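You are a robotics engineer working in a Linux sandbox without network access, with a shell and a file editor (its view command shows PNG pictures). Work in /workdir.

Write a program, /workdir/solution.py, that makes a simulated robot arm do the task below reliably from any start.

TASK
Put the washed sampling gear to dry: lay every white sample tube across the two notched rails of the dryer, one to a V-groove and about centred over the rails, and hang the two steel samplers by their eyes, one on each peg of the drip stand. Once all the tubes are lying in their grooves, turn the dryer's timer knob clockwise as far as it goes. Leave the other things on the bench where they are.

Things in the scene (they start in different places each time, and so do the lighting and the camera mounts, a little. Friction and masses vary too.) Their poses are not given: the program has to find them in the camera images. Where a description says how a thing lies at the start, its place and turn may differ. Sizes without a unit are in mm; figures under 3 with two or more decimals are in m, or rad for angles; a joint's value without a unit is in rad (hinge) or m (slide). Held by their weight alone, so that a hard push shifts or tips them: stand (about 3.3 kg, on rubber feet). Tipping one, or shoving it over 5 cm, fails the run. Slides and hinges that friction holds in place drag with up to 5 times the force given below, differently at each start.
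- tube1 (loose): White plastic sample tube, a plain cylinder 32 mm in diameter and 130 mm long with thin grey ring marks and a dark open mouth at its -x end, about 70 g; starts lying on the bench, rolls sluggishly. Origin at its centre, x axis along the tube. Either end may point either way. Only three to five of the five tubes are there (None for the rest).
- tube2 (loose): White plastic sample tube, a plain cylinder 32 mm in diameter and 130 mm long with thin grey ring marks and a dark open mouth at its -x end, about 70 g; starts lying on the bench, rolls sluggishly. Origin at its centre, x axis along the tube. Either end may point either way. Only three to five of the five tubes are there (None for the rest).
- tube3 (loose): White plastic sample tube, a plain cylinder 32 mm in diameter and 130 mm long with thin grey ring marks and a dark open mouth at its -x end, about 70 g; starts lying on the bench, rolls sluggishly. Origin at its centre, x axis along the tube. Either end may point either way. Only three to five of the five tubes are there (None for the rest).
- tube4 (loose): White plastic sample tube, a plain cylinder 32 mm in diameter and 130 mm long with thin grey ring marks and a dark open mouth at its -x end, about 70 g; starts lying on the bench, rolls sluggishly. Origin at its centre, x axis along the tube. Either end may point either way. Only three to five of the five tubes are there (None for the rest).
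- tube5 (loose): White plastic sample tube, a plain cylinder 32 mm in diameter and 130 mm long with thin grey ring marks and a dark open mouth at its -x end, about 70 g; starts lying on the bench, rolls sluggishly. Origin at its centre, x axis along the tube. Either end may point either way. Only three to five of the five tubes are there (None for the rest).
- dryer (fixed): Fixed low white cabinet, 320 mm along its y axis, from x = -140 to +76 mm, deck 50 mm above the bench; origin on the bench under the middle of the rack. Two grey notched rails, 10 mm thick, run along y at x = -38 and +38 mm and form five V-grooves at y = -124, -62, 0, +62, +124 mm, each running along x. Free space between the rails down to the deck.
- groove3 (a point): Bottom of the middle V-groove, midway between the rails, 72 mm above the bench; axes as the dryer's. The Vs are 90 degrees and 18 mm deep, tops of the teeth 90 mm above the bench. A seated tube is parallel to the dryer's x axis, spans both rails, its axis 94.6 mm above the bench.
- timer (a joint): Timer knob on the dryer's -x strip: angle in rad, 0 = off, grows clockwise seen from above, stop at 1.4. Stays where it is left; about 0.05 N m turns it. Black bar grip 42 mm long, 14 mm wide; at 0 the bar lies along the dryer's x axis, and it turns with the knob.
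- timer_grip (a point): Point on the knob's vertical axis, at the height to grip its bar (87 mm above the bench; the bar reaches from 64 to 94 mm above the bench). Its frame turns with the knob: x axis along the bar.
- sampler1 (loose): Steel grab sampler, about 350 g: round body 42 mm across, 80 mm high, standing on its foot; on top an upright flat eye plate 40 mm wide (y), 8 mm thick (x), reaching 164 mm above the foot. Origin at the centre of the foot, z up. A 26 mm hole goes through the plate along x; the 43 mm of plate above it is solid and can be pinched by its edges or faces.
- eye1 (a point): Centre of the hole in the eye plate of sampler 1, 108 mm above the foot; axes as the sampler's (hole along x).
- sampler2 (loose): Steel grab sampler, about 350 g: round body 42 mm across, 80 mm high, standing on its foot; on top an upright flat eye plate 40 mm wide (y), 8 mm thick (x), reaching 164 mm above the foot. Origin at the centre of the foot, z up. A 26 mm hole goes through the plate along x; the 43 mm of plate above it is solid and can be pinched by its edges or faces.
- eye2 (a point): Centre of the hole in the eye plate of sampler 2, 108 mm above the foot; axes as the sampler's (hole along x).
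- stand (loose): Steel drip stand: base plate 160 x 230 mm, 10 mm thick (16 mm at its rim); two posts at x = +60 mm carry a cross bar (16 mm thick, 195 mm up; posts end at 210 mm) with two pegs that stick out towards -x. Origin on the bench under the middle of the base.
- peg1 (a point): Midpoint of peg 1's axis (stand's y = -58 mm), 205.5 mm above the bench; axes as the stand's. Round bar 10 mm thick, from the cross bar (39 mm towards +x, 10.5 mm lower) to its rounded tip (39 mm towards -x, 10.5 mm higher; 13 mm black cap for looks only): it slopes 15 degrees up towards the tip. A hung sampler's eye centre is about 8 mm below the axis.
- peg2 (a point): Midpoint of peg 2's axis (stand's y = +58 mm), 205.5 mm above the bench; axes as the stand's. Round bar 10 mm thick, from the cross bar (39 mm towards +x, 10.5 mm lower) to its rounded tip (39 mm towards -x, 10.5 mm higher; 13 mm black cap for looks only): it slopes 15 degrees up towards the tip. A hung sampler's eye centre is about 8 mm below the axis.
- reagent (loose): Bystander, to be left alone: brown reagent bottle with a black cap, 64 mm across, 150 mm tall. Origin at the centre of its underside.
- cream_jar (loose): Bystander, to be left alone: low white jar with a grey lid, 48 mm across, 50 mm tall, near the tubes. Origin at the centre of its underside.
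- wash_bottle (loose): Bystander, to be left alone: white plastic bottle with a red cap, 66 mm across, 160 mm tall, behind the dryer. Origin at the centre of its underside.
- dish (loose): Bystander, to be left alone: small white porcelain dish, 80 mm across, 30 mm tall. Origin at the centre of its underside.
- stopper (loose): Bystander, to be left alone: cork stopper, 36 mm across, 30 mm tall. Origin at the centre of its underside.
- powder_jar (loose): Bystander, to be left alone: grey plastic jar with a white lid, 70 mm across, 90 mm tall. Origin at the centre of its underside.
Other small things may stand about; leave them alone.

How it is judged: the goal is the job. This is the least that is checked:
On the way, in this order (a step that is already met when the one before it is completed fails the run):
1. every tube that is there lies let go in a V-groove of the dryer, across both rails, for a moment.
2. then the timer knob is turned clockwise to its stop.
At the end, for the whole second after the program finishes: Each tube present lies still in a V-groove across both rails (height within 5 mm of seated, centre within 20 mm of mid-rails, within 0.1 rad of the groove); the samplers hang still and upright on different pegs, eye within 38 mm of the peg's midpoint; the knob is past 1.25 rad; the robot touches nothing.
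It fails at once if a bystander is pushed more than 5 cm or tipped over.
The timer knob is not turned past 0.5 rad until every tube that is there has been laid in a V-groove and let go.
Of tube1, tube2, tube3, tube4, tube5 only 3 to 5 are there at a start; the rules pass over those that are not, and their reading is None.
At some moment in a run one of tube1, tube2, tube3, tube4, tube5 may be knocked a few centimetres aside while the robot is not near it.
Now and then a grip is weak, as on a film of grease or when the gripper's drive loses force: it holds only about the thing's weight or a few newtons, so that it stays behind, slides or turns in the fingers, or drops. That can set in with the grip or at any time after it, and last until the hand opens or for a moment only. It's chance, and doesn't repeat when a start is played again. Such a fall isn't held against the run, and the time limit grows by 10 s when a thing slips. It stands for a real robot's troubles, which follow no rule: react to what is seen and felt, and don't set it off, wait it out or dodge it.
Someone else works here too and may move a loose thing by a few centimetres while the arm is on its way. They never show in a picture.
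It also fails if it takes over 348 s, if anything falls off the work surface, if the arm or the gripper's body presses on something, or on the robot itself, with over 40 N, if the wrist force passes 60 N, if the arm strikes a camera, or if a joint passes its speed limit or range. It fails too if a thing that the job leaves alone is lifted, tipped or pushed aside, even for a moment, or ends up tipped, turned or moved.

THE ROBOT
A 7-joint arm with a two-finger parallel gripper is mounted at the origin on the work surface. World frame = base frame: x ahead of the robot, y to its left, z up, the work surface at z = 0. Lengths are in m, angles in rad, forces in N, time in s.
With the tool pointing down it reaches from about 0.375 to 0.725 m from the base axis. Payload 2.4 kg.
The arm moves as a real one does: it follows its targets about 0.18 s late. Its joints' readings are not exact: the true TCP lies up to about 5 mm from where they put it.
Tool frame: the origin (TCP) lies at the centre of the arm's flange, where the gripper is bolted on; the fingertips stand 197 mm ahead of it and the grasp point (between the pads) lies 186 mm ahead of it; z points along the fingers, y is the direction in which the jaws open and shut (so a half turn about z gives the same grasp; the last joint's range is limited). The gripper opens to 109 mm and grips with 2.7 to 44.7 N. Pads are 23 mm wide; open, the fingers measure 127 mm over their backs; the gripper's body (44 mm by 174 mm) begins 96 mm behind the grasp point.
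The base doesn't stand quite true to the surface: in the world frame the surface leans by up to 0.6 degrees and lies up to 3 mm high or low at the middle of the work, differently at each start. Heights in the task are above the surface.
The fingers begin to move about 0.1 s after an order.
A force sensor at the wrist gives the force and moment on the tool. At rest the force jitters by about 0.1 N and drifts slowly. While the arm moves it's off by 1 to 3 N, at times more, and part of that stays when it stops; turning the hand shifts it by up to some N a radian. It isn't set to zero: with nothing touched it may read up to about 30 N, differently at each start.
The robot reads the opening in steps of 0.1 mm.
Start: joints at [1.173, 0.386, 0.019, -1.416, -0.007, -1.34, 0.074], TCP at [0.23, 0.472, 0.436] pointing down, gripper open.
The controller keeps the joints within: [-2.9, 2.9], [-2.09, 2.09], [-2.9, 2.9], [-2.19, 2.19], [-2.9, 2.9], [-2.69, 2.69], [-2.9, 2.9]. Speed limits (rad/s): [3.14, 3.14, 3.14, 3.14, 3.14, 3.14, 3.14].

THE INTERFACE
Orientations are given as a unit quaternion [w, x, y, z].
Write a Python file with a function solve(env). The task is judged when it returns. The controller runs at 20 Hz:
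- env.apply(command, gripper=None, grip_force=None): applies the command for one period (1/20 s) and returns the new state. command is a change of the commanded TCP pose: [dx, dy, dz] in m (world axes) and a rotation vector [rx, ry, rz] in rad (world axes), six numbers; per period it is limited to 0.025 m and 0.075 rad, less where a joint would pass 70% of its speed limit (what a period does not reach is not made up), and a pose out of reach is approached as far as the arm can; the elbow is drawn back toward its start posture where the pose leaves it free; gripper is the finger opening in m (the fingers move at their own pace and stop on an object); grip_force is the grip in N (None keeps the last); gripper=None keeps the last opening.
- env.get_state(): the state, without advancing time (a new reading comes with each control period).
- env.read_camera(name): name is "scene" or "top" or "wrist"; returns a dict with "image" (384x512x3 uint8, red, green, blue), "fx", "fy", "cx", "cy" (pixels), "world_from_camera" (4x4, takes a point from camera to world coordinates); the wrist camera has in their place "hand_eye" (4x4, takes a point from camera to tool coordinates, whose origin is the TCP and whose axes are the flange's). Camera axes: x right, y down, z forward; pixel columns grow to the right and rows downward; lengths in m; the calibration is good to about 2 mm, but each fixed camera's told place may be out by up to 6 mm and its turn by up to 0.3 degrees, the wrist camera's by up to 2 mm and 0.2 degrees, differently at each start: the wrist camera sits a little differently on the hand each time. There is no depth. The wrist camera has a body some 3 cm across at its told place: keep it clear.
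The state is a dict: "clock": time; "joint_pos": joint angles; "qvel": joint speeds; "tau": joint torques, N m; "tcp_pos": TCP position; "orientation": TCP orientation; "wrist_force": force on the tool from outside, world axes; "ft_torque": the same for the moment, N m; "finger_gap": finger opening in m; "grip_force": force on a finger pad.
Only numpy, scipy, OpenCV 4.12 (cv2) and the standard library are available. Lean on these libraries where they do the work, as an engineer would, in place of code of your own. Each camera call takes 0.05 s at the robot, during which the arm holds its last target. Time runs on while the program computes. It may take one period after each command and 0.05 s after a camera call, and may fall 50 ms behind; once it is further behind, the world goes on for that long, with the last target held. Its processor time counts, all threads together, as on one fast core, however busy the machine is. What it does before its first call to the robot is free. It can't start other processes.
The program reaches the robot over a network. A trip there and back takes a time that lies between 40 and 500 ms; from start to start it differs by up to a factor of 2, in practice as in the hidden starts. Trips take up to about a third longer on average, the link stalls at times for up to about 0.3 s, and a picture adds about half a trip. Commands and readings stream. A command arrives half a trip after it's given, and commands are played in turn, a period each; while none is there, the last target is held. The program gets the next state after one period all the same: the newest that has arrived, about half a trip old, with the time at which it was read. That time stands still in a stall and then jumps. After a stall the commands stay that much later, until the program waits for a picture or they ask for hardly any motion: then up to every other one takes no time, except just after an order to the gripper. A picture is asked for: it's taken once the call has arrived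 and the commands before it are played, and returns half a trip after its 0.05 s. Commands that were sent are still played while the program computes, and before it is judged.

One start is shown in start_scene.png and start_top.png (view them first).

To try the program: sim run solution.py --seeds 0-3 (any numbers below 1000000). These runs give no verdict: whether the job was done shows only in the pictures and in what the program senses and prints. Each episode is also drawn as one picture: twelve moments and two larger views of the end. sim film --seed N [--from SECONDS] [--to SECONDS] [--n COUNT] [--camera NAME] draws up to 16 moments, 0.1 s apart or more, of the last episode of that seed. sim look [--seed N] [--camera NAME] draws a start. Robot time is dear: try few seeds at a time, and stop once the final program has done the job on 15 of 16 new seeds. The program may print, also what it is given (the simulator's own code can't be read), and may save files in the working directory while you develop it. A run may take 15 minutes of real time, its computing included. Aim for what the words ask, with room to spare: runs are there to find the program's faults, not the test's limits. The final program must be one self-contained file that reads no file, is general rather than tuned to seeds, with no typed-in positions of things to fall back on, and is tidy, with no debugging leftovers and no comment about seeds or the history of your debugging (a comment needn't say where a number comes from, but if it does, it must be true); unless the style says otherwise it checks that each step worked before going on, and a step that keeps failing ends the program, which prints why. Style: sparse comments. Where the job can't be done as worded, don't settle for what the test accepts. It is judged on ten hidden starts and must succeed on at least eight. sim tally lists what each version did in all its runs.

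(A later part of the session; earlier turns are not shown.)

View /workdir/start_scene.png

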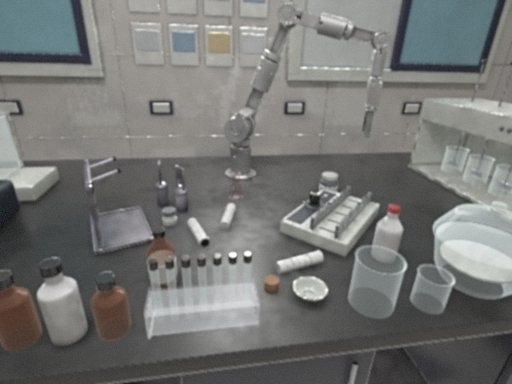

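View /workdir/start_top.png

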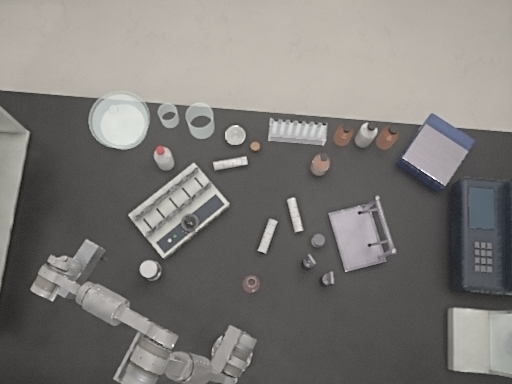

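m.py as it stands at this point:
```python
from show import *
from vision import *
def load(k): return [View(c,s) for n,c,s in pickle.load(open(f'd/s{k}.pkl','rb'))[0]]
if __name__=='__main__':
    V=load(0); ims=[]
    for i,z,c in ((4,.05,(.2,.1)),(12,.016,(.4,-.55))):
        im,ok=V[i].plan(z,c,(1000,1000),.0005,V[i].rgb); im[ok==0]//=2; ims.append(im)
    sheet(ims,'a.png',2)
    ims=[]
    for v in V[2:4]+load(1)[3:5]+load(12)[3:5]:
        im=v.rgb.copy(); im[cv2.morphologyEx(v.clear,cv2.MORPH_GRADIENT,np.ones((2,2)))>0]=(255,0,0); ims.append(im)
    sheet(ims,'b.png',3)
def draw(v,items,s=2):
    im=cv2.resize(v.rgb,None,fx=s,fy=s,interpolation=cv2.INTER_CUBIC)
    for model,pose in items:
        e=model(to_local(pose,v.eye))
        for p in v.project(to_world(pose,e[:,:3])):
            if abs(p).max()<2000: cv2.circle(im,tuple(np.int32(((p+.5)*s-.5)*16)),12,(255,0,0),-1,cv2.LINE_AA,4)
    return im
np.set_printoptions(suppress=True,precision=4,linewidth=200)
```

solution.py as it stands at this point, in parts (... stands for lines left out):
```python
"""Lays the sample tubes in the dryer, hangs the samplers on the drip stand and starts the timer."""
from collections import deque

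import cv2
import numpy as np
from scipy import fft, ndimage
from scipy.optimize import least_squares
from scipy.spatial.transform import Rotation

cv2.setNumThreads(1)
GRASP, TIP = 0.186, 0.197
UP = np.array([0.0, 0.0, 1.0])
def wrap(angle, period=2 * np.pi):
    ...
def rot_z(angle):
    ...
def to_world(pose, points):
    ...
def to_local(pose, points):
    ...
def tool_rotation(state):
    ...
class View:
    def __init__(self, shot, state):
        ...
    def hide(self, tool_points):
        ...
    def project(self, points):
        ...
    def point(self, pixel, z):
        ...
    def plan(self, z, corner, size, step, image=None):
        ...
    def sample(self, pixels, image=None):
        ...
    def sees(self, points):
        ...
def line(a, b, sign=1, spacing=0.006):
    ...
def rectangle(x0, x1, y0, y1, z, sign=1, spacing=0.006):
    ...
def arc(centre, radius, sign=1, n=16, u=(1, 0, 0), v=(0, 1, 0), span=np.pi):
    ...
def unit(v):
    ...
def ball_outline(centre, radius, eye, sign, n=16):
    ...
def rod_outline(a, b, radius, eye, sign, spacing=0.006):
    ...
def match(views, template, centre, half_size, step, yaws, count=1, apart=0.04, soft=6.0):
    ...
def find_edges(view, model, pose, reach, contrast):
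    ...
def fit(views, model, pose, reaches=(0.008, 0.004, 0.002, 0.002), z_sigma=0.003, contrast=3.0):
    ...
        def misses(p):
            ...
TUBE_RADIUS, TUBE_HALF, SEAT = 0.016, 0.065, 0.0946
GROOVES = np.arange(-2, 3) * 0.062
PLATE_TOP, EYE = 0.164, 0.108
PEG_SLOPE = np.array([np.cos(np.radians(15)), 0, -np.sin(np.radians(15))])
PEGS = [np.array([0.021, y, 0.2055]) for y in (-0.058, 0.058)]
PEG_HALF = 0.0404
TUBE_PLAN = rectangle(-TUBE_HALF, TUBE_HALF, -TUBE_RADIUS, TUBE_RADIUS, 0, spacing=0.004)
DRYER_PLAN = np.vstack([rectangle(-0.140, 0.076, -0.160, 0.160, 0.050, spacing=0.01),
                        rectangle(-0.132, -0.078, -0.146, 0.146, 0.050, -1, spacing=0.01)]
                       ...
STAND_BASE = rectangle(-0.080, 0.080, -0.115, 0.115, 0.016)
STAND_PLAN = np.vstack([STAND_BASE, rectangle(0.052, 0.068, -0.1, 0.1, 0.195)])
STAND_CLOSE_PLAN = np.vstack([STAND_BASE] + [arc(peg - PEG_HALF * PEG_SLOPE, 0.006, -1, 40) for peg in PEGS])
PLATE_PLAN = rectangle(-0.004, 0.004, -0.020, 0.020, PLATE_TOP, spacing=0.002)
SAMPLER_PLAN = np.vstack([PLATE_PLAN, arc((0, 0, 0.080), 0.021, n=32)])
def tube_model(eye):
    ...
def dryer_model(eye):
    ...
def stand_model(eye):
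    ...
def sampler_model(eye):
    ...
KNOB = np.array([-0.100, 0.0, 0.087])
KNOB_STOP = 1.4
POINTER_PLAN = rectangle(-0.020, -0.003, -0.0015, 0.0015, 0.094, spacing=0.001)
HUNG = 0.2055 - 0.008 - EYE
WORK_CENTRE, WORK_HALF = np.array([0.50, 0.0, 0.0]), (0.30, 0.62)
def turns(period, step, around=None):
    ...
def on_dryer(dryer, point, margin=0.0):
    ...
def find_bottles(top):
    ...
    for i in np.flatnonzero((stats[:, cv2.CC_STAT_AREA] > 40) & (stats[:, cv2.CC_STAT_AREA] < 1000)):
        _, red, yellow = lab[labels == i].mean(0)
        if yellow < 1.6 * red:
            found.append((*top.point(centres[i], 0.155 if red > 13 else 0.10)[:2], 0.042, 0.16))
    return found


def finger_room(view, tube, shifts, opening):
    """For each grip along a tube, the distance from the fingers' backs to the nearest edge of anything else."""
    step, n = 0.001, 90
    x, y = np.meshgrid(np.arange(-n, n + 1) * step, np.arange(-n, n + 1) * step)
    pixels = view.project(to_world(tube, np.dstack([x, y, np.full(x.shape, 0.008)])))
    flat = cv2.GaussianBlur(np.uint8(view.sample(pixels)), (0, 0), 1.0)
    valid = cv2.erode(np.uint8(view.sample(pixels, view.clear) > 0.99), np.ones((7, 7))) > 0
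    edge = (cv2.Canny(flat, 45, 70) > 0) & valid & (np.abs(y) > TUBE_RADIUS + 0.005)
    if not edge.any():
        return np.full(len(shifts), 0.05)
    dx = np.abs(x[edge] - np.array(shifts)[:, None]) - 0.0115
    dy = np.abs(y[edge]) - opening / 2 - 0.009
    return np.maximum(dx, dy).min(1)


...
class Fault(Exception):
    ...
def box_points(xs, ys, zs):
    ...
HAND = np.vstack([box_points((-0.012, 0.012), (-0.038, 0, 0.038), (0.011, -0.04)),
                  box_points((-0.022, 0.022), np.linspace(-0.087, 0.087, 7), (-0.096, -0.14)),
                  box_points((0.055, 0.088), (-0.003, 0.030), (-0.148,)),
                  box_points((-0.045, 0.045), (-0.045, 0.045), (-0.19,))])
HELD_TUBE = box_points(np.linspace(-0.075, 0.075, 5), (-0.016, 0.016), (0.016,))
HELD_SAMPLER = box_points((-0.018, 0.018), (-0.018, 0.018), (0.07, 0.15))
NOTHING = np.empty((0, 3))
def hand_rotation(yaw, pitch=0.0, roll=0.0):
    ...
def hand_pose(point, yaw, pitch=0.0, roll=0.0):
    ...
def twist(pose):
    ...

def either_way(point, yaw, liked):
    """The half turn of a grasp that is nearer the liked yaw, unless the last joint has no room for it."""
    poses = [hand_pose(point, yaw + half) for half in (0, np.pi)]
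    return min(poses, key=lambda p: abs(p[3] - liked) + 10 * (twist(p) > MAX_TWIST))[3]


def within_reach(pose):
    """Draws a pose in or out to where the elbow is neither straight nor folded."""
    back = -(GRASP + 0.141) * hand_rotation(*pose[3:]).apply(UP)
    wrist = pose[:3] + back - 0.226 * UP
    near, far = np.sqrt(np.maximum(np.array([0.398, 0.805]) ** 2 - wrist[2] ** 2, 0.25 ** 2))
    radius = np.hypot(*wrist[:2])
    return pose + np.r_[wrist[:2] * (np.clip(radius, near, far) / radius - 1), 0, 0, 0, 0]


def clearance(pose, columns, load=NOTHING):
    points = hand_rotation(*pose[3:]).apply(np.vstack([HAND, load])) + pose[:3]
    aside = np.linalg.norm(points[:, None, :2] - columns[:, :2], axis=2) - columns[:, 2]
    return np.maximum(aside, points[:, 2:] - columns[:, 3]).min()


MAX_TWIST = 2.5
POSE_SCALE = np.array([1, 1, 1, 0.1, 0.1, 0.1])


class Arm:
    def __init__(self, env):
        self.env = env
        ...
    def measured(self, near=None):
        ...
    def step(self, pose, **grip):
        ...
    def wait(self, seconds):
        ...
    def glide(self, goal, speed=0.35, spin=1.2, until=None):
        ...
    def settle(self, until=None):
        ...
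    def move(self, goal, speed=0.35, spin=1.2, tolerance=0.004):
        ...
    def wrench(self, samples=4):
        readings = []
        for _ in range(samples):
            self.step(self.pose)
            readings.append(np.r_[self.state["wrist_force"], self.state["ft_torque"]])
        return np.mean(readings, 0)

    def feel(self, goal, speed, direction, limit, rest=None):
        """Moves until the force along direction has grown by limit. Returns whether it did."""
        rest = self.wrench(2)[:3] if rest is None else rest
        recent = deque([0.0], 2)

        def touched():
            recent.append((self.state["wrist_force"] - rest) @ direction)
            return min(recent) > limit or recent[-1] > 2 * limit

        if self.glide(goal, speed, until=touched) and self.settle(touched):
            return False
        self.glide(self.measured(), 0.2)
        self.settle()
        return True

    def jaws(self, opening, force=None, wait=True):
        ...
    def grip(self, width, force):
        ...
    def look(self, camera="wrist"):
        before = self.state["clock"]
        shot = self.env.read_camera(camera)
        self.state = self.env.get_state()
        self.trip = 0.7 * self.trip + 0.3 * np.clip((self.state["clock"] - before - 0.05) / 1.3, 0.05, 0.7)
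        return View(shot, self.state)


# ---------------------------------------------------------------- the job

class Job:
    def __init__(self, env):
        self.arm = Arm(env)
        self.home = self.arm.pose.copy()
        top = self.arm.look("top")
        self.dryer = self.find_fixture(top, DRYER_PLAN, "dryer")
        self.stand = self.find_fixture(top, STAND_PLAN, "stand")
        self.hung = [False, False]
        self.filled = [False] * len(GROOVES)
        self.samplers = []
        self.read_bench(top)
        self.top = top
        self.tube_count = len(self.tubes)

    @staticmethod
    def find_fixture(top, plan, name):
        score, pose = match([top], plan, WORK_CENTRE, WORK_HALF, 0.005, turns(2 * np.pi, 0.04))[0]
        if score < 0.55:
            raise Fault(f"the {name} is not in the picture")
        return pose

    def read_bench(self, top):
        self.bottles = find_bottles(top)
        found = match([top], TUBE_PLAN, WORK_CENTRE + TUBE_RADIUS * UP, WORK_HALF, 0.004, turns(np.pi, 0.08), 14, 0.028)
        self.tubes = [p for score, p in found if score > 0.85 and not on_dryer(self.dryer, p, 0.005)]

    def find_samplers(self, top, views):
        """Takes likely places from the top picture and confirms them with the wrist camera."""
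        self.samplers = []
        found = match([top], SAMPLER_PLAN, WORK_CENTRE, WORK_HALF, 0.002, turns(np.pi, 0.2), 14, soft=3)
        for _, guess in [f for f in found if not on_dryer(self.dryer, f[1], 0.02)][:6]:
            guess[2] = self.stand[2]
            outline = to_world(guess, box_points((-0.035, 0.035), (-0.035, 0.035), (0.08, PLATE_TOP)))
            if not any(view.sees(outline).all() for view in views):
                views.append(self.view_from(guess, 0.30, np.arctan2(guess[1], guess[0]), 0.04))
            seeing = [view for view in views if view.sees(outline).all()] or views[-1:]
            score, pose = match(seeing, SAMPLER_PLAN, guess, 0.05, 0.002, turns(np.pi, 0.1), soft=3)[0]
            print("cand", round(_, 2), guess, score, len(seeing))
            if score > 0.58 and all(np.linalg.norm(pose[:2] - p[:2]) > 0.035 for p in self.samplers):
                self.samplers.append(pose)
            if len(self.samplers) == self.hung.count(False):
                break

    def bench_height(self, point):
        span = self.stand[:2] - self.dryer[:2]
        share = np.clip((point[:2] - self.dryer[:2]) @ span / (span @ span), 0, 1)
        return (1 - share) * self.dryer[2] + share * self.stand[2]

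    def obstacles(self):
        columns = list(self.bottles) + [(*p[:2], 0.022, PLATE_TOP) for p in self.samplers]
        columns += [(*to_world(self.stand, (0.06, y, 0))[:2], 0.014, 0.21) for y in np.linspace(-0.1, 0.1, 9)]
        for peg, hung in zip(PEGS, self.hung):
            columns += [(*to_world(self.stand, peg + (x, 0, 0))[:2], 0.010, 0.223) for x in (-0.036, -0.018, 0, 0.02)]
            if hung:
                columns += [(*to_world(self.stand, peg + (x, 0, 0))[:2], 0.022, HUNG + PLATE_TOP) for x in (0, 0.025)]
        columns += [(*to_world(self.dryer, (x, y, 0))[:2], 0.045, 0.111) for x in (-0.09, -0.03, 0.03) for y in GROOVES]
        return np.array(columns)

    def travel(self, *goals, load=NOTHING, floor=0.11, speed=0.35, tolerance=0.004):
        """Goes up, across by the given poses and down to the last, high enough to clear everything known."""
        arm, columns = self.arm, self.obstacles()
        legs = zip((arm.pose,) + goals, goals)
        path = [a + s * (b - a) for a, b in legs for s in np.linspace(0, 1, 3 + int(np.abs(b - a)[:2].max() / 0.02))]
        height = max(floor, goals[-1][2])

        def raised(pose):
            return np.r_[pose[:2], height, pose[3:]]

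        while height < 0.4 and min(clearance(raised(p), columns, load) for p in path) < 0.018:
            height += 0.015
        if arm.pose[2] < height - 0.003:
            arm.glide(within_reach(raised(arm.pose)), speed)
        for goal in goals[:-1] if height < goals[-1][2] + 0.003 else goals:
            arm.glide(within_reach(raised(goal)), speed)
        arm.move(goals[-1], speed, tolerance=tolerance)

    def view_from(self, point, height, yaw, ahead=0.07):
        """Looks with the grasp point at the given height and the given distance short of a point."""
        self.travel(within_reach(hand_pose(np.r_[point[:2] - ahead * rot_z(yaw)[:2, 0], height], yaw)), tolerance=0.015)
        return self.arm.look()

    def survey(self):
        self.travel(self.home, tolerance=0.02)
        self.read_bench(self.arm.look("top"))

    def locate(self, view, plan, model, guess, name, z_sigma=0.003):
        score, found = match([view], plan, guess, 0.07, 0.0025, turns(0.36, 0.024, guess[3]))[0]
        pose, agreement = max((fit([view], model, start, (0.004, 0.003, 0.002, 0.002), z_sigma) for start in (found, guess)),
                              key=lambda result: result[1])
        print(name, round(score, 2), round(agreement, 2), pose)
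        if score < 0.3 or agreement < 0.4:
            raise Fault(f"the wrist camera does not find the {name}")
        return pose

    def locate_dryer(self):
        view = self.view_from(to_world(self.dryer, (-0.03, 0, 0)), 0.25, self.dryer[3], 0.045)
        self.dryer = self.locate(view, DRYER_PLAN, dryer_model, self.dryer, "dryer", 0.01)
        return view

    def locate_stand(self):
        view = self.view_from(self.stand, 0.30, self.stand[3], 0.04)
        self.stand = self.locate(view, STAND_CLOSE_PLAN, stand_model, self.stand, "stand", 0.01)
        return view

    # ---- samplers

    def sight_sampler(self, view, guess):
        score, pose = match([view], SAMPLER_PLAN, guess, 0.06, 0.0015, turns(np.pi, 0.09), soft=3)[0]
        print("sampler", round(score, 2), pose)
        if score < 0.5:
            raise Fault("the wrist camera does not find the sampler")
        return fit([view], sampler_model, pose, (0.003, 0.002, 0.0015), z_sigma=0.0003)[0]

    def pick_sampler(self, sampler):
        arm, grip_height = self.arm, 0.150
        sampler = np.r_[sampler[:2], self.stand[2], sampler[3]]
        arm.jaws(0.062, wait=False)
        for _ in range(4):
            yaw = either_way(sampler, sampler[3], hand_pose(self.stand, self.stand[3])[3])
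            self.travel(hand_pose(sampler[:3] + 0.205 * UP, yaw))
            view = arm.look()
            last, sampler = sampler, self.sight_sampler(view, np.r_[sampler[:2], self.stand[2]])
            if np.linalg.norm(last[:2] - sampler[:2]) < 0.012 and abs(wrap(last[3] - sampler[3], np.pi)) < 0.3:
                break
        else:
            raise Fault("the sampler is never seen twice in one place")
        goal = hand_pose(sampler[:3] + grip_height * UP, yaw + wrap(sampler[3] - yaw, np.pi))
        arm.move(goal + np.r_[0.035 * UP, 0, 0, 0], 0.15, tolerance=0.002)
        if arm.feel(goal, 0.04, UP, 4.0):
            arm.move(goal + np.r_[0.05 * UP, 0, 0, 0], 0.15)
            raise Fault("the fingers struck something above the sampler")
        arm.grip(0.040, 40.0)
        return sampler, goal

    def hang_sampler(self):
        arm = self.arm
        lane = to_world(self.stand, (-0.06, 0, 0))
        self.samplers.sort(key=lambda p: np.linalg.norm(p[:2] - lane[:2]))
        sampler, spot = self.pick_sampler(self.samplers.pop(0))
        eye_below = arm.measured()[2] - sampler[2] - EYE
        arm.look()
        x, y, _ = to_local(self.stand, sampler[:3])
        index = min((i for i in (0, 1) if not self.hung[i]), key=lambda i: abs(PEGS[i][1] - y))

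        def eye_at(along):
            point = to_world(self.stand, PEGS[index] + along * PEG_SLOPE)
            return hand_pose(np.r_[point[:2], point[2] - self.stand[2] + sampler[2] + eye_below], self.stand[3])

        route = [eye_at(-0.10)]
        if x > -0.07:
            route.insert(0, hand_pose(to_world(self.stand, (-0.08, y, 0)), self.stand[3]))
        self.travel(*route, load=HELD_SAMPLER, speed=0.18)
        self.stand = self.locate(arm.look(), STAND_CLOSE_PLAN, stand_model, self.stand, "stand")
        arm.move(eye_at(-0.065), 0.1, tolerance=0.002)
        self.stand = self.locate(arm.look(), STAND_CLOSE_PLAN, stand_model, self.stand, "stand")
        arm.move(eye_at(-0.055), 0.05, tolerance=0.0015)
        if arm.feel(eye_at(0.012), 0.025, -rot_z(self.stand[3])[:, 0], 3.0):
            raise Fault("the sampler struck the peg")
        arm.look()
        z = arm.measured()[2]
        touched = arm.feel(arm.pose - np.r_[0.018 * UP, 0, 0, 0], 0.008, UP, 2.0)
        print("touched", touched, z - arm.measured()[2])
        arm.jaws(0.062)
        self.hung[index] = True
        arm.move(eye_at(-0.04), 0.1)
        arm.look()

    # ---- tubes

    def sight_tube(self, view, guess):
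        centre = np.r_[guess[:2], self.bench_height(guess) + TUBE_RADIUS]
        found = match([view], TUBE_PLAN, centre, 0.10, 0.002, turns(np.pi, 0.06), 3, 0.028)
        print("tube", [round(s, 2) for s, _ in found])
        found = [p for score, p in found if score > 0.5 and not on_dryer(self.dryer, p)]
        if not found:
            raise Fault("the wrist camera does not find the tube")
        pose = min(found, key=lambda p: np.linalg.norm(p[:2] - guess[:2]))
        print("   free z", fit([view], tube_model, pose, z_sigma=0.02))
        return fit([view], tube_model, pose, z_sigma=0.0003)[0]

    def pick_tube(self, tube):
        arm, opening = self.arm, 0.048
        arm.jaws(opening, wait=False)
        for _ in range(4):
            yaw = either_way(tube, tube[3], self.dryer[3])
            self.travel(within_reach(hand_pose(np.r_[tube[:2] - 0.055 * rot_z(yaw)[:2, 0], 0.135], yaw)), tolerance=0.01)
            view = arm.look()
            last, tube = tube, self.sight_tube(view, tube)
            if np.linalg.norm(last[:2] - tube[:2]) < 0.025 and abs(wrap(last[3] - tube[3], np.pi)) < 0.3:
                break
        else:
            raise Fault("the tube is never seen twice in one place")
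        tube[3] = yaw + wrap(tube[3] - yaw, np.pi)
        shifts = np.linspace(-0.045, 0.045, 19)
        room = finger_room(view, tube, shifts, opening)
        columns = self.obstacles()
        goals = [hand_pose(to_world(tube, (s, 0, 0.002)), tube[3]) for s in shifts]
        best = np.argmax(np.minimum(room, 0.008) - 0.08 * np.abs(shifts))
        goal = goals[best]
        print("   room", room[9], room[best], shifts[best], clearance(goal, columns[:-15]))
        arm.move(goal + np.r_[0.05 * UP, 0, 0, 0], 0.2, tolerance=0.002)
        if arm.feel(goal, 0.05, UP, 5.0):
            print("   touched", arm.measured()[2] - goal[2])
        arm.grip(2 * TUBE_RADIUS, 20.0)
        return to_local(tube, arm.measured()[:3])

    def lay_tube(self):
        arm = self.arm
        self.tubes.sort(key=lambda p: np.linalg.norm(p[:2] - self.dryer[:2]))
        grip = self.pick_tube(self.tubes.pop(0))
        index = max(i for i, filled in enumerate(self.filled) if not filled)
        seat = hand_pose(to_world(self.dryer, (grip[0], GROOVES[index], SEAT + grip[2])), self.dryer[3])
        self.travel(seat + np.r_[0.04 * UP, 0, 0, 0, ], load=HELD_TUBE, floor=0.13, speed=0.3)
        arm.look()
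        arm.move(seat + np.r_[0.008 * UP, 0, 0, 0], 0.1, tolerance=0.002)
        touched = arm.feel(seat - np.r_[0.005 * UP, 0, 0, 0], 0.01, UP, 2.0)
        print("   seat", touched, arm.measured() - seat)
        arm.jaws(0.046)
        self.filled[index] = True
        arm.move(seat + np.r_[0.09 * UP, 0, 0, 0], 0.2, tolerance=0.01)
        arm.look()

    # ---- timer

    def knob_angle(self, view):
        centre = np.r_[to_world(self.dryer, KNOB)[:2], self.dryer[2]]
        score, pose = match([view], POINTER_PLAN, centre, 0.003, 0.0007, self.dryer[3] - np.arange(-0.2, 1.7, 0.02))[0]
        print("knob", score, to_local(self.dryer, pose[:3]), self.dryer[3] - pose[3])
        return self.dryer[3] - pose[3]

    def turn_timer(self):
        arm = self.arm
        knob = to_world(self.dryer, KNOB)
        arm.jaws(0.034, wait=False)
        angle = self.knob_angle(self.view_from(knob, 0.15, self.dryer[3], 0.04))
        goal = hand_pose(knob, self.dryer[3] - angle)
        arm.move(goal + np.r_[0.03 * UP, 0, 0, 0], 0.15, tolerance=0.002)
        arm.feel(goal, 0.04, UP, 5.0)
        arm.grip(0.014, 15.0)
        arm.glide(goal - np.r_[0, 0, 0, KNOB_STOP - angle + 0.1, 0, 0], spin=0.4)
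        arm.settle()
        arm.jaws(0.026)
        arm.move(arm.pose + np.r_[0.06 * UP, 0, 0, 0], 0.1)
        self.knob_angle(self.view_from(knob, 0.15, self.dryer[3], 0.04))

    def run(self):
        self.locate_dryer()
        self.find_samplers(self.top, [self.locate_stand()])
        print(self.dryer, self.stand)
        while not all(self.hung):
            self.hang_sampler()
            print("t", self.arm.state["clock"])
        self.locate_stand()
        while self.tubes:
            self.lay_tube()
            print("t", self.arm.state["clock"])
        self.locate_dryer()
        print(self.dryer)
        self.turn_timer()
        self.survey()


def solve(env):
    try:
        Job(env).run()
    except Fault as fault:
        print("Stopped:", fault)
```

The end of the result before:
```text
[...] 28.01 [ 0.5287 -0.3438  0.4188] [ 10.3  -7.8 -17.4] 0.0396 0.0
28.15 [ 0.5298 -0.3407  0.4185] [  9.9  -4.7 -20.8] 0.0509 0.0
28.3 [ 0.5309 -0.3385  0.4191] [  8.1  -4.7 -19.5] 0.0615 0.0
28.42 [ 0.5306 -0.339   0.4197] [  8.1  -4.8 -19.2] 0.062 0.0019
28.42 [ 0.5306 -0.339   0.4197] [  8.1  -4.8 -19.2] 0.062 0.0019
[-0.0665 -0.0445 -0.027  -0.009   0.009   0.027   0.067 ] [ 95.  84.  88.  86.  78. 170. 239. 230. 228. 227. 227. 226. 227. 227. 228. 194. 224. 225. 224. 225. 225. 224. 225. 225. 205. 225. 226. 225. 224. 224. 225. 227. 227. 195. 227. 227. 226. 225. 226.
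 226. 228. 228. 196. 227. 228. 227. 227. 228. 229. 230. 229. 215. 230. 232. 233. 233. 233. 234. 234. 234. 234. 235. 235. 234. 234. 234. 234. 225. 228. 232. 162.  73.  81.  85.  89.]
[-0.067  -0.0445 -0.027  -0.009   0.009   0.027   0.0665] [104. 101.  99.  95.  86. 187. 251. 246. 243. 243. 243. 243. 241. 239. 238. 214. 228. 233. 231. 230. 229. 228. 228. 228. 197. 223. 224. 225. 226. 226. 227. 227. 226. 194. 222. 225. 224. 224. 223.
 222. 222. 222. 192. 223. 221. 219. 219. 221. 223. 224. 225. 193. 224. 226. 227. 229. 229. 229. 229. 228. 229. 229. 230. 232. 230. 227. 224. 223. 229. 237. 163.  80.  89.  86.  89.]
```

```bash
cd /workdir; python3 - <<'E'
s=open('task.py').read()
a=s.index("# ---------------------------------------------------------------- the job")
head=s[:a]
head=head.replace('''def finger_room(''','''def distinct(found):
    """Drops each tube that overlaps a better-scoring one."""
    kept = []
    for score, pose in sorted(found, key=lambda f: -f[0]):
        axis = to_world(pose, box_points(np.linspace(-0.04, 0.04, 5), (0,), (0,)))
        if not any((np.abs(to_local(other, axis)[:, :2]) < (0.06, 0.02)).all(1).sum() > 1 for _, other in kept):
            kept.append((score, pose))
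    return kept


def tubes_by_outline(view, centre, half_size, step, least):
    found = match([view], TUBE_PLAN, centre, half_size, step, turns(np.pi, 0.07), 24, 0.02)
    return distinct([f for f in found if f[0] > least])


def tubes_by_rings(view, centre, half_size, heights):
    """Finds tubes by their ring marks, which show against white too, with their axes at one of the given heights."""
    found = []
    for z in heights:
        for score, pose in match([view], RING_PLAN, np.r_[centre[:2], z], half_size, 0.001, turns(np.pi, 0.08), 12, 0.012, 3):
            if score > 0.4:
                found.append((score, pose))
    tubes = []
    for score, rings in distinct(found):
        rings = fit([view], lambda eye: RING_PLAN, rings, (0.0015, 0.001), 0.0003, 1.5)[0]
        ends = [np.r_[to_world(rings, (side * RING_OFFSET, 0, 0)), rings[3]] for side in (-1, 1)]
        tubes.append((score, max(ends, key=lambda pose: end_contrast(view, pose))))
    return tubes


def end_contrast(view, tube):
    x, y = np.meshgrid(np.arange(-8, 9) * 0.0005, np.linspace(-0.008, 0.008, 9))
    total = 0
    for end in (-TUBE_HALF, TUBE_HALF):
        patch = view.sample(view.project(to_world(tube, np.dstack([x + end, y, np.sqrt(TUBE_RADIUS ** 2 - y ** 2)]))))
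        total += np.sqrt(np.abs(np.median(patch[:, 2:] - patch[:, :-2], axis=0)).max())
    return total


def plate_in_hand(view, depth, expected, reach):
    """Where along tool x the top of the held eye plate appears. It shifts 1 mm as the plate slides down 2.2 mm."""
    step = 0.00025
    x, y = np.meshgrid(expected + np.arange(-60, 81) * step, np.linspace(-0.014, 0.014, 15))
    points = np.dstack([x, y, np.full(x.shape, depth)]) @ view.tool[:3, :3].T + view.tool[:3, 3]
    slope = ndimage.gaussian_filter1d(view.sample(view.project(points)), 1.5, axis=1, order=1, mode="nearest")
    edge = np.sqrt(np.abs(np.median(slope, axis=0)))
    shift = x[0, 16:-16] - expected
    merit = (edge[:-32] + edge[32:]) * (1 + 0.2 * np.exp(-(shift / 0.002) ** 2)) * ((shift > -0.004) & (shift < reach))
    return expected + shift[merit.argmax()]


def finger_room(''')
head=head.replace("HUNG =","RING_OFFSET = 0.009\nRING_PLAN = np.vstack([line((x + side * 0.001, side * 0.012, 0.014), (x + side * 0.001, -side * 0.012, 0.014), 1, 0.002)\n                       for x in np.arange(-2, 3) * 0.018 for side in (-1, 1)])\nHUNG =")
head=head.replace("def within_reach(pose)",'''def raised(pose, by):
    return pose + np.r_[by * UP, 0, 0, 0]


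def within_reach(pose)''')
head=head.replace('''    def feel(self, goal, speed, direction, limit, rest=None):
        """Moves until the force along direction has grown by limit. Returns whether it did."""
        rest = self.wrench(2)[:3] if rest is None else rest
''','''    def creep(self, overshoot):
        """The speed at which the arm goes on by the given distance before news of a touch can stop it."""
        return overshoot / (self.trip + 0.25)

    def feel(self, goal, speed, direction, limit):
        """Moves until the force along direction has grown by limit. Returns whether it did."""
        rest = self.wrench(2)[:3]
''')
job='''# ---------------------------------------------------------------- the job

class Job:
    def __init__(self, env):
        self.arm = Arm(env)
        self.home = self.arm.pose.copy()
        self.top = self.arm.look("top")
        self.dryer = self.find_fixture(DRYER_PLAN, "dryer")
        self.stand = self.find_fixture(STAND_PLAN, "stand")
        self.hung = [False] * len(PEGS)
        self.filled = [False] * len(GROOVES)
        self.samplers, self.strays, self.vacated = [], [], []
        self.lost_at = None
        self.tube_count = self.read_bench()

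    # ---- knowing where things are

    def find_fixture(self, plan, name):
        score, pose = match([self.top], plan, WORK_CENTRE, WORK_HALF, 0.005, turns(2 * np.pi, 0.04))[0]
        if score < 0.55:
            raise Fault(f"the {name} is not in the picture")
        return pose

    def read_bench(self):
        """Lists the bottles and the likely tubes in the top picture. Returns how many tubes are beyond doubt."""
        self.bottles = find_bottles(self.top)
        found = tubes_by_outline(self.top, WORK_CENTRE + TUBE_RADIUS * UP, WORK_HALF, 0.004, 0.72)
        found = [(score, pose) for score, pose in found if not on_dryer(self.dryer, pose, 0.005)]
        print("bench", [(round(s, 2), p[:2].round(2)) for s, p in found])
        self.tubes = [pose for _, pose in found]
        return sum(score > 0.9 for score, _ in found)

    def survey(self):
        self.travel(self.home, tolerance=0.02)
        self.top = self.arm.look("top")
        self.read_bench()

    def ground(self, point):
        """Height of the bench, or of the stand's base, under a point."""
        if (np.abs(to_local(self.stand, point[:3])[:2]) < (0.075, 0.110)).all():
            return self.stand[2] + 0.010
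        span = self.stand[:2] - self.dryer[:2]
        share = np.clip((point[:2] - self.dryer[:2]) @ span / (span @ span) / 0.7, 0, 1)
        return (1 - share) * self.dryer[2] + share * self.stand[2]

    def obstacles(self):
        """Upright columns (x, y, radius, height) that cover the tall things."""
        columns = list(self.bottles) + [(*p[:2], 0.022, p[2] + PLATE_TOP) for p in self.samplers]
        columns += [(*to_world(self.stand, (0.06, y, 0))[:2], 0.014, 0.21) for y in np.linspace(-0.1, 0.1, 9)]
        for peg, hung in zip(PEGS, self.hung):
            columns += [(*to_world(self.stand, peg + (x, 0, 0))[:2], 0.012, 0.223) for x in (-0.034, -0.016, 0.002, 0.02)]
            if hung:
                columns += [(*to_world(self.stand, peg + (x, 0, 0))[:2], 0.022, HUNG + PLATE_TOP) for x in (0.01, 0.027)]
        for y, filled in zip(GROOVES, self.filled):
            height = SEAT + TUBE_RADIUS if filled else 0.09
            columns += [(*to_world(self.dryer, (x, y, 0))[:2], 0.036, height) for x in (-0.035, 0.035)]
        return np.array(columns + [(*to_world(self.dryer, KNOB)[:2], 0.025, 0.094)])

    def locate(self, view, plan, model, guess, name, z_sigma):
        score, found = match([view], plan, guess, 0.07, 0.0025, turns(0.36, 0.024, guess[3]))[0]
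        fits = [fit([view], model, start, (0.004, 0.003, 0.002, 0.002), z_sigma) for start in (found, guess)]
        pose, agreement = max(fits, key=lambda result: result[1])
        print(name, round(score, 2), round(agreement, 2), pose)
        if score < 0.3 or agreement < 0.4:
            raise Fault(f"the wrist camera does not find the {name}")
        return pose

    def locate_dryer(self):
        view = self.view_from(to_world(self.dryer, (-0.03, 0, 0)), 0.25, self.dryer[3], 0.045)
        self.dryer = self.locate(view, DRYER_PLAN, dryer_model, self.dryer, "dryer", 0.01)

    def inspect_stand(self):
        """Looks from the front, where the tops of hung samplers stand out against the bench."""
        self.arm.jaws(WIDE, wait=False)
        view = self.view_from(self.stand, 0.30, self.stand[3], 0.06, pitch=0.38)
        self.stand = self.locate(view, STAND_CLOSE_PLAN, stand_model, self.stand, "stand", 0.006)
        for i, peg in enumerate(PEGS):
            centre = to_world(self.stand, (peg[0] + 0.012, peg[1], HUNG - 0.004))
            score, pose = match([view], PLATE_PLAN, centre, 0.03, 0.0015, turns(0.4, 0.05, self.stand[3]), soft=3)[0]
            print("peg", i, round(score, 2), to_local(self.stand, pose[:3]))
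            self.hung[i] = score > 0.6 and abs(to_local(self.stand, pose[:3])[1] - peg[1]) < 0.01
        return view

    # ---- getting about

    def travel(self, *goals, load=NOTHING, floor=0.11, speed=0.35, tolerance=0.004):
        """Goes up, across by the given poses and down to the last, high enough to clear everything known."""
        arm, columns = self.arm, self.obstacles()
        legs = zip((arm.pose,) + goals, goals)
        path = [a + s * (b - a) for a, b in legs for s in np.linspace(0, 1, 3 + int(np.linalg.norm((b - a) * POSE_SCALE) / 0.015))]
        height = max(floor, min(arm.pose[2], goals[-1][2]))

        def aloft(pose):
            return within_reach(raised(pose, max(0, height - pose[2])))

        while height < 0.4 and min(clearance(raised(p, height - p[2]), columns, load) for p in path) < 0.018:
            height += 0.012
        if arm.pose[2] < height - 0.003:
            arm.glide(aloft(arm.pose), speed)
        for goal in goals[:-1] if height < goals[-1][2] + 0.003 else goals:
            arm.glide(aloft(goal), speed)
        arm.move(goals[-1], speed, tolerance=tolerance)

    def view_from(self, point, height, yaw, short, pitch=0.0):
        """Looks with the grasp point the given distance short of a point, at the given height or as low as is safe."""
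        pose = within_reach(hand_pose(np.r_[point[:2] - short * rot_z(yaw)[:2, 0], height], yaw, pitch))
        while clearance(pose, self.obstacles()) < 0.018:
            pose = within_reach(raised(pose, 0.012))
        self.travel(pose, tolerance=0.015)
        return self.arm.look()

    def set_down(self, spot, load, opening):
        arm = self.arm
        self.travel(raised(spot, 0.03), load=load, speed=0.2)
        arm.feel(raised(spot, -0.004), arm.creep(0.004), UP, 2.0)
        arm.jaws(opening)
        arm.move(raised(arm.pose, 0.05), 0.15, tolerance=0.01)

    def persist(self, name, done, step, take_stock, patience=5):
        """Repeats a step until the work is done, taking stock after each failure."""
        failures = 0
        while not done():
            try:
                step()
                continue
            except Fault as fault:
                failures += 1
                if failures > patience:
                    raise Fault(f"{name} keeps failing: {fault}") from None
                print(f"{name}: {fault}; trying again")
            self.lost_at = self.arm.measured()
            self.arm.jaws(max(0.05, self.arm.state["finger_gap"]))
            self.arm.move(within_reach(raised(self.arm.pose, max(0, min(0.06, 0.3 - self.arm.pose[2])))), 0.2, tolerance=0.01)
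            take_stock()

    # ---- samplers

    def find_samplers(self):
        """Takes likely places from the top picture and confirms them with the wrist camera."""
        views, self.samplers = [self.inspect_stand()], []
        found = match([self.top], SAMPLER_PLAN, WORK_CENTRE, WORK_HALF, 0.002, turns(np.pi, 0.2), 14, soft=3)
        guesses = [pose for _, pose in found if not on_dryer(self.dryer, pose, 0.02)][:5]
        for guess in guesses if self.lost_at is None else guesses[:2] + [self.lost_at[:4]]:
            if len(self.samplers) == self.hung.count(False):
                break
            guess = np.r_[guess[:2], self.ground(guess)]
            outline = to_world(np.r_[guess, 0], box_points((-0.03, 0.03), (-0.03, 0.03), (0.08, PLATE_TOP)))
            seeing = [view for view in views[1:] if view.sees(outline).all()]
            if not seeing:
                seeing = [self.view_from(guess, 0.30, np.arctan2(guess[1], guess[0]), 0.04)]
                views += seeing
            score, pose = match(seeing, SAMPLER_PLAN, guess, 0.06, 0.002, turns(np.pi, 0.1), soft=3)[0]
            print("cand", guess, score, len(seeing))
            if score > 0.58 and all(np.linalg.norm(pose[:2] - p[:2]) > 0.035 for p in self.samplers):
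                self.samplers.append(pose)

    def sight_sampler(self, view, guess):
        score, pose = match([view], SAMPLER_PLAN, guess, 0.07, 0.0015, turns(np.pi, 0.09), soft=3)[0]
        print("sampler", round(score, 2), pose)
        if score < 0.5:
            raise Fault("the wrist camera does not find the sampler")
        return fit([view], sampler_model, pose, (0.003, 0.002, 0.0015), z_sigma=0.0003)[0]

    def pick_sampler(self, sampler):
        arm = self.arm
        arm.jaws(0.060, wait=False)
        for _ in range(4):
            yaw = either_way(sampler, sampler[3], hand_pose(self.stand, self.stand[3])[3])
            view = self.view_from(sampler, sampler[2] + 0.21, yaw, 0.01)
            last, sampler = sampler, self.sight_sampler(view, np.r_[sampler[:2], self.ground(sampler)])
            if np.linalg.norm(last[:2] - sampler[:2]) < 0.012 and abs(wrap(last[3] - sampler[3], np.pi)) < 0.3:
                break
        else:
            raise Fault("the sampler is never seen twice in one place")
        goal = hand_pose(sampler[:3] + PLATE_GRIP * UP, yaw + wrap(sampler[3] - yaw, np.pi))
        arm.move(raised(goal, 0.035), 0.15, tolerance=0.002)
        if arm.feel(goal, 0.04, UP, 4.0):
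            raise Fault("the fingers struck something above the sampler")
        arm.grip(0.040, 40.0)
        return sampler

    def hang_sampler(self):
        arm = self.arm
        if not self.samplers:
            raise Fault("a sampler cannot be found")
        front = to_world(self.stand, (-0.06, 0, 0))
        self.samplers.sort(key=lambda p: np.linalg.norm(p[:2] - front[:2]))
        sampler = self.pick_sampler(self.samplers.pop(0))
        spot = arm.measured()
        try:
            index = self.thread(sampler)
        except Fault:
            if arm.held_gap:
                self.set_down(spot, HELD_SAMPLER, 0.060)
            raise
        self.inspect_stand()
        if not self.hung[index]:
            raise Fault("the sampler is not on its peg")

    def thread(self, sampler):
        """Carries the gripped sampler to a free peg, slides its eye on and lets go."""
        arm = self.arm
        x, y, rise = to_local(self.stand, sampler[:3])
        index = min((i for i in (0, 1) if not self.hung[i]), key=lambda i: abs(PEGS[i][1] - y))
        grip_height = arm.measured()[2] - sampler[2]
        bench, depth = self.stand[2], GRASP - (PLATE_TOP - grip_height)
        gripped_at = plate_in_hand(arm.look(), depth, 0.0, 0.004)

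        def eye_at(along):
            point = to_world(np.r_[self.stand[:2], bench, self.stand[3]], PEGS[index] + along * PEG_SLOPE)
            return hand_pose(point + (grip_height - EYE) * UP, self.stand[3])

        def look_at_grip():
            view = arm.look()
            shift = plate_in_hand(view, depth, gripped_at, 0.012) - gripped_at
            print("   in hand", round(gripped_at, 4), round(shift, 4))
            if abs(shift) > 0.0016:
                raise Fault("the sampler has slid in the fingers")
            return view

        arm.move(raised(arm.pose, 0.014), 0.08, tolerance=0.01)
        look_at_grip()
        route = [eye_at(-0.10)]
        if x > -0.07:
            clear_of_pegs = np.r_[to_world(self.stand, (-0.08, y, 0))[:2], arm.pose[2:]]
            if abs(y) < 0.115:
                arm.glide(clear_of_pegs, 0.1)
            else:
                route.insert(0, hand_pose(clear_of_pegs, self.stand[3]))
        self.travel(*route, load=HELD_SAMPLER, floor=route[-1][2] - 0.02, speed=0.18)
        for _ in range(4):
            last, self.stand = self.stand, self.locate(look_at_grip(), STAND_CLOSE_PLAN, stand_model, self.stand, "stand", 0.003)
            if np.abs((last - self.stand) * (1, 1, 0, 0.2)).max() < 0.008:
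                break
            self.travel(eye_at(-0.10), load=HELD_SAMPLER, speed=0.18)
        else:
            raise Fault("the stand is never seen twice in one place")
        arm.move(eye_at(-0.058), 0.1, tolerance=0.0015)
        try:
            look_at_grip()
            if arm.feel(eye_at(0.012), arm.creep(0.012), -rot_z(self.stand[3])[:, 0], 3.0):
                raise Fault("the sampler struck the peg")
            z = arm.measured()[2]
            if not arm.feel(raised(arm.pose, -0.018), arm.creep(0.003), UP, 2.0):
                raise Fault("the peg does not take the sampler's weight")
            print("   lowered", z - arm.measured()[2])
        except Fault:
            if arm.held_gap:
                arm.move(eye_at(min(0.012, to_local(self.stand, arm.pose[:3])[0] - PEGS[index][0])), 0.03)
                arm.move(eye_at(-0.10), 0.04)
            raise
        arm.jaws(0.060)
        self.hung[index] = True
        arm.glide(eye_at(-0.04), 0.12)
        return index

    def take_stock_of_samplers(self):
        self.survey()
        self.find_samplers()

    # ---- tubes

    def sight_tube(self, view, guess):
        centre = np.r_[guess[:2], self.ground(guess) + TUBE_RADIUS]
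        found = [f for f in tubes_by_outline(view, centre, 0.10, 0.002, 0.55) if not on_dryer(self.dryer, f[1])]
        print("tube", [round(s, 2) for s, _ in found])
        if not found:
            return None, 0.0
        score, pose = max(found, key=lambda f: f[0] - 4 * np.linalg.norm(f[1][:2] - guess[:2]))
        return fit([view], tube_model, pose, (0.005, 0.003, 0.002), z_sigma=0.0003)

    def plan_grip(self, view, tube):
        """The grip nearest the tube's middle that leaves room for the fingers, the hand and the camera."""
        shifts = np.linspace(-0.045, 0.045, 19)
        columns = self.obstacles()
        columns, options = columns[columns[:, 3] > 0.1], []
        for shift, room in zip(shifts, finger_room(view, tube, shifts, TUBE_OPENING)):
            for flip, pitch in product((0, np.pi), (0, -0.35, 0.35)):
                pose = hand_pose(to_world(tube, (shift, 0, 0.002 + 0.008 * abs(pitch))), tube[3] + flip, pitch)
                spare = min(room, 0.007, clearance(pose, columns) - 0.008)
                cost = 0.06 * abs(shift) + 0.005 * abs(pitch) + 0.0004 * flip + np.abs(within_reach(pose) - pose).sum()
                if twist(pose) < MAX_TWIST:
                    options.append((spare - cost, spare, pose))
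        _, spare, pose = max(options, key=lambda option: option[0])
        print("   spare", spare, to_local(tube, pose[:3]), pose[3:] - (tube[3], 0, 0))
        if spare < -0.004:
            raise Fault("there is no room to grip the tube")
        return pose

    def grip_tube(self, goal):
        arm = self.arm
        arm.jaws(TUBE_OPENING, wait=False)
        self.travel(raised(goal, 0.04), tolerance=0.002)
        if arm.feel(goal, arm.creep(0.016), UP, 4.0):
            print("   touched", arm.measured()[2] - goal[2])
            arm.move(raised(arm.pose, 0.002), 0.05)
        arm.grip(2 * TUBE_RADIUS, 16.0)

    def lay_tube(self):
        self.tubes.sort(key=lambda p: np.linalg.norm(p[:2] - self.dryer[:2]))
        tube = self.tubes.pop(0)
        self.arm.jaws(0.08, wait=False)
        for _ in range(4):
            yaw = either_way(tube, tube[3], self.dryer[3])
            view = self.view_from(tube, 0.135, yaw, 0.06)
            last, (tube, agreement) = tube, self.sight_tube(view, tube)
            if tube is None:
                return
            print("   agree", agreement, tube)
            if np.linalg.norm(last[:2] - tube[:2]) < 0.025 and abs(wrap(last[3] - tube[3], np.pi)) < 0.3:
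                break
        else:
            raise Fault("the tube is never seen twice in one place")
        if agreement < 0.6:
            return
        tube[3] = yaw + wrap(tube[3] - yaw, np.pi)
        self.tubes = [p for p in self.tubes if np.linalg.norm(p[:2] - tube[:2]) > 0.02]
        goal = self.plan_grip(view, tube)
        self.grip_tube(goal)
        self.vacated.append(goal)
        self.seat_tube(np.r_[tube[:3], goal[3]], max(i for i, filled in enumerate(self.filled) if not filled))

    def seat_tube(self, tube, index):
        """Lays the tube, just gripped where it lay, in a groove."""
        arm = self.arm
        along, _, above = to_local(tube, arm.measured()[:3])
        over_a_rail = abs(along) > 0.018
        point = to_world(self.dryer, (along, GROOVES[index], SEAT + above + (0.007 if over_a_rail else 0.001)))
        seat = hand_pose(point, self.dryer[3], arm.pose[4])
        self.travel(raised(seat, 0.012), load=HELD_TUBE + (-along, 0, 0), floor=0.13, speed=0.3, tolerance=0.002)
        touched = arm.feel(seat, arm.creep(0.006), UP, 2.5)
        print("   seat", touched, (arm.measured() - seat)[:3])
        arm.jaws(0.044)
        self.filled[index] = True
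        arm.glide(raised(arm.pose, 0.045), 0.2)

    def inspect_rack(self):
        """Notes which grooves hold a well-laid tube, and the tubes on the dryer that are not well laid."""
        self.arm.jaws(WIDE, wait=False)
        view = self.view_from(self.dryer, 0.22, self.dryer[3], 0.075)
        self.filled, self.strays = [False] * len(GROOVES), []
        found = tubes_by_rings(view, self.dryer, 0.16, [self.dryer[2] + SEAT])
        for score, tube in found:
            x, y, _ = to_local(self.dryer, tube[:3])
            index = int(np.abs(GROOVES - y).argmin())
            skew = wrap(tube[3] - self.dryer[3], np.pi)
            print("rack", round(score, 2), round(x, 4), round(y - GROOVES[index], 4), index, round(skew, 3))
            if abs(x) < 0.010 and abs(y - GROOVES[index]) < 0.006 and abs(skew) < 0.07:
                self.filled[index] = True
            elif on_dryer(self.dryer, tube):
                self.strays.append(tube)

    def tubes_done(self):
        if not self.tubes and not self.strays:
            self.take_stock_of_tubes()
        return not self.tubes and not self.strays and sum(self.filled) >= self.tube_count

    def take_stock_of_tubes(self):
        self.survey()
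        self.inspect_rack()

    def next_tube(self):
        if not self.tubes:
            raise Fault("a tube cannot be found")
        self.lay_tube()

    # ---- timer

    def knob_angle(self):
        knob = np.r_[to_world(self.dryer, KNOB)[:2], self.dryer[2]]
        view = self.view_from(knob, 0.15, self.dryer[3], 0.04)
        score, pose = match([view], POINTER_PLAN, knob, 0.003, 0.0007, self.dryer[3] - np.arange(-0.2, 1.7, 0.02))[0]
        print("knob", score, to_local(self.dryer, pose[:3]), self.dryer[3] - pose[3])
        if score < 0.5:
            raise Fault("the knob's pointer is not seen")
        return np.clip(self.dryer[3] - pose[3], 0, KNOB_STOP)

    def turn_timer(self):
        arm = self.arm
        arm.jaws(0.028, wait=False)
        goal = hand_pose(to_world(self.dryer, KNOB), self.dryer[3] - self.knob_angle())
        self.travel(raised(goal, 0.026), tolerance=0.002)
        if arm.feel(goal, arm.creep(0.012), UP, 5.0):
            raise Fault("the fingers struck the knob")
        arm.grip(0.014, 20.0)
        rest = arm.wrench()[5]
        goal[3] = hand_pose(goal, self.dryer[3])[3] - KNOB_STOP - 0.07
        arm.glide(goal, spin=0.4, until=lambda: arm.state["ft_torque"][2] - rest > 0.5)
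        arm.settle()
        torque = arm.wrench()[5] - rest
        print("   torque", torque)
        arm.jaws(0.022)
        arm.glide(raised(arm.pose, 0.04), 0.1)
        if self.knob_angle() < KNOB_STOP - 0.08 or torque < 0.3:
            raise Fault("the knob is not at its stop")
        self.timer_set = True

    def run(self):
        self.locate_dryer()
        self.find_samplers()
        self.persist("hanging the samplers", lambda: all(self.hung), self.hang_sampler, self.take_stock_of_samplers)
        print("t", self.arm.state["clock"])
        self.persist("laying the tubes", self.tubes_done, self.next_tube, self.take_stock_of_tubes)
        print("t", self.arm.state["clock"])
        self.timer_set = False
        self.persist("setting the timer", lambda: self.timer_set, self.turn_timer, self.locate_dryer, 3)
        self.inspect_rack()


def solve(env):
    try:
        Job(env).run()
    except Fault as fault:
        print("Stopped:", fault)
'''
head=head.replace("MAX_TWIST = 2.5","WIDE, TUBE_OPENING, PLATE_GRIP = 0.108, 0.046, 0.148\nMAX_TWIST = 2.5")
open('task.py','w').write(head+job)
s=open('vision.py').read()
s=s.replace("import deque\n","import deque\nfrom itertools import product\n")
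open('vision.py','w').write(s)
E
cat vision.py task.py > solution.py; cat > t9.py <<'E'
from m import *
from solution import *
import time
V=load('r0'); d=np.array([0.4159,0.3202,-0.0006,0.6969])
for i in (20,23,26,27):
    t=time.time(); r=tubes_by_rings(V[i],d,.16,[SEAT]); print(i,time.time()-t)
    for s,p in r: print('  ',round(s,2),to_local(d,p[:3]),wrap(p[3]-d[3],np.pi))
for a in ((5,6,7,8),(11,12,13,14)):
    r=plate_in_hand(V[a[0]],GRASP-.014,0,.004); print(r,[plate_in_hand(V[i],GRASP-.014,r,.012)-r for i in a[1:]])
for k in (0,1,4,7,8,11,12,16):
    V=load(k); j=Job.__new__(Job); j.top=V[0]; j.dryer=j.find_fixture(DRYER_PLAN,''); j.read_bench()
E
python3 t9.py
```

```text
20 0.3044261932373047
   0.76 [-0.0249  0.1227  0.0952] 0.012781155664538746
   0.41 [-0.0425 -0.0231  0.0952] -0.0005287614188054235
23 0.18962430953979492
   0.79 [0.001  0.0578 0.0952] 0.0591426694610524
   0.4 [-0.0244  0.1235  0.0952] 0.008220364401149372
26 0.2039499282836914
   0.78 [-0.0006 -0.0007  0.0952] 0.016167346488482393
   0.72 [-0.0244  0.1215  0.0952] 0.07155945531318642
   0.63 [0.0193 0.0608 0.0952] 0.024508238573733854
27 0.20250177383422852
   0.88 [0.002  0.0599 0.0952] -0.004090693333138606
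   0.88 [ 0.0001 -0.0029  0.0952] 0.003790620122026578
   0.87 [-0.0054  0.1216  0.0952] 0.0096230534179782
-0.00025 [np.float64(0.00025), np.float64(0.00025), np.float64(0.00025)]
0.00025 [np.float64(0.0), np.float64(0.0), np.float64(0.0)]
bench [(0.98, array([ 0.64, -0.01])), (0.97, array([ 0.59, -0.12])), (0.97, array([0.57, 0.1 ]))]
bench [(0.97, array([ 0.5, -0.1])), (0.97, array([ 0.66, -0.08])), (0.97, array([0.54, 0.02])), (0.97, array([ 0.56, -0.24])), (0.75, array([0.72, 0.28]))]
bench [(0.97, array([0.58, 0.02])), (0.97, array([ 0.46, -0.02])), (0.97, array([ 0.5 , -0.15])), (0.97, array([ 0.55, -0.2 ])), (0.97, array([ 0.67, -0.05]))]
bench [(0.97, array([ 0.38, -0.25])), (0.97, array([0.56, 0.11])), (0.97, array([ 0.61, -0.11]))]
bench [(0.98, array([ 0.53, -0.14])), (0.97, array([ 0.67, -0.04])), (0.97, array([ 0.57, -0.  ])), (0.97, array([ 0.42, -0.05]))]
bench [(0.98, array([0.6 , 0.12])), (0.97, array([ 0.64, -0.03])), (0.97, array([ 0.46, -0.08]))]
bench [(0.98, array([ 0.66, -0.08])), (0.98, array([ 0.55, -0.08])), (0.98, array([ 0.47, -0.08])), (0.97, array([0.42, 0.08])), (0.73, array([ 0.69, -0.4 ]))]
bench [(0.98, array([ 0.68, -0.02])), (0.97, array([ 0.61, -0.16])), (0.97, array([ 0.53, -0.01])), (0.97, array([ 0.39, -0.23]))]
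```

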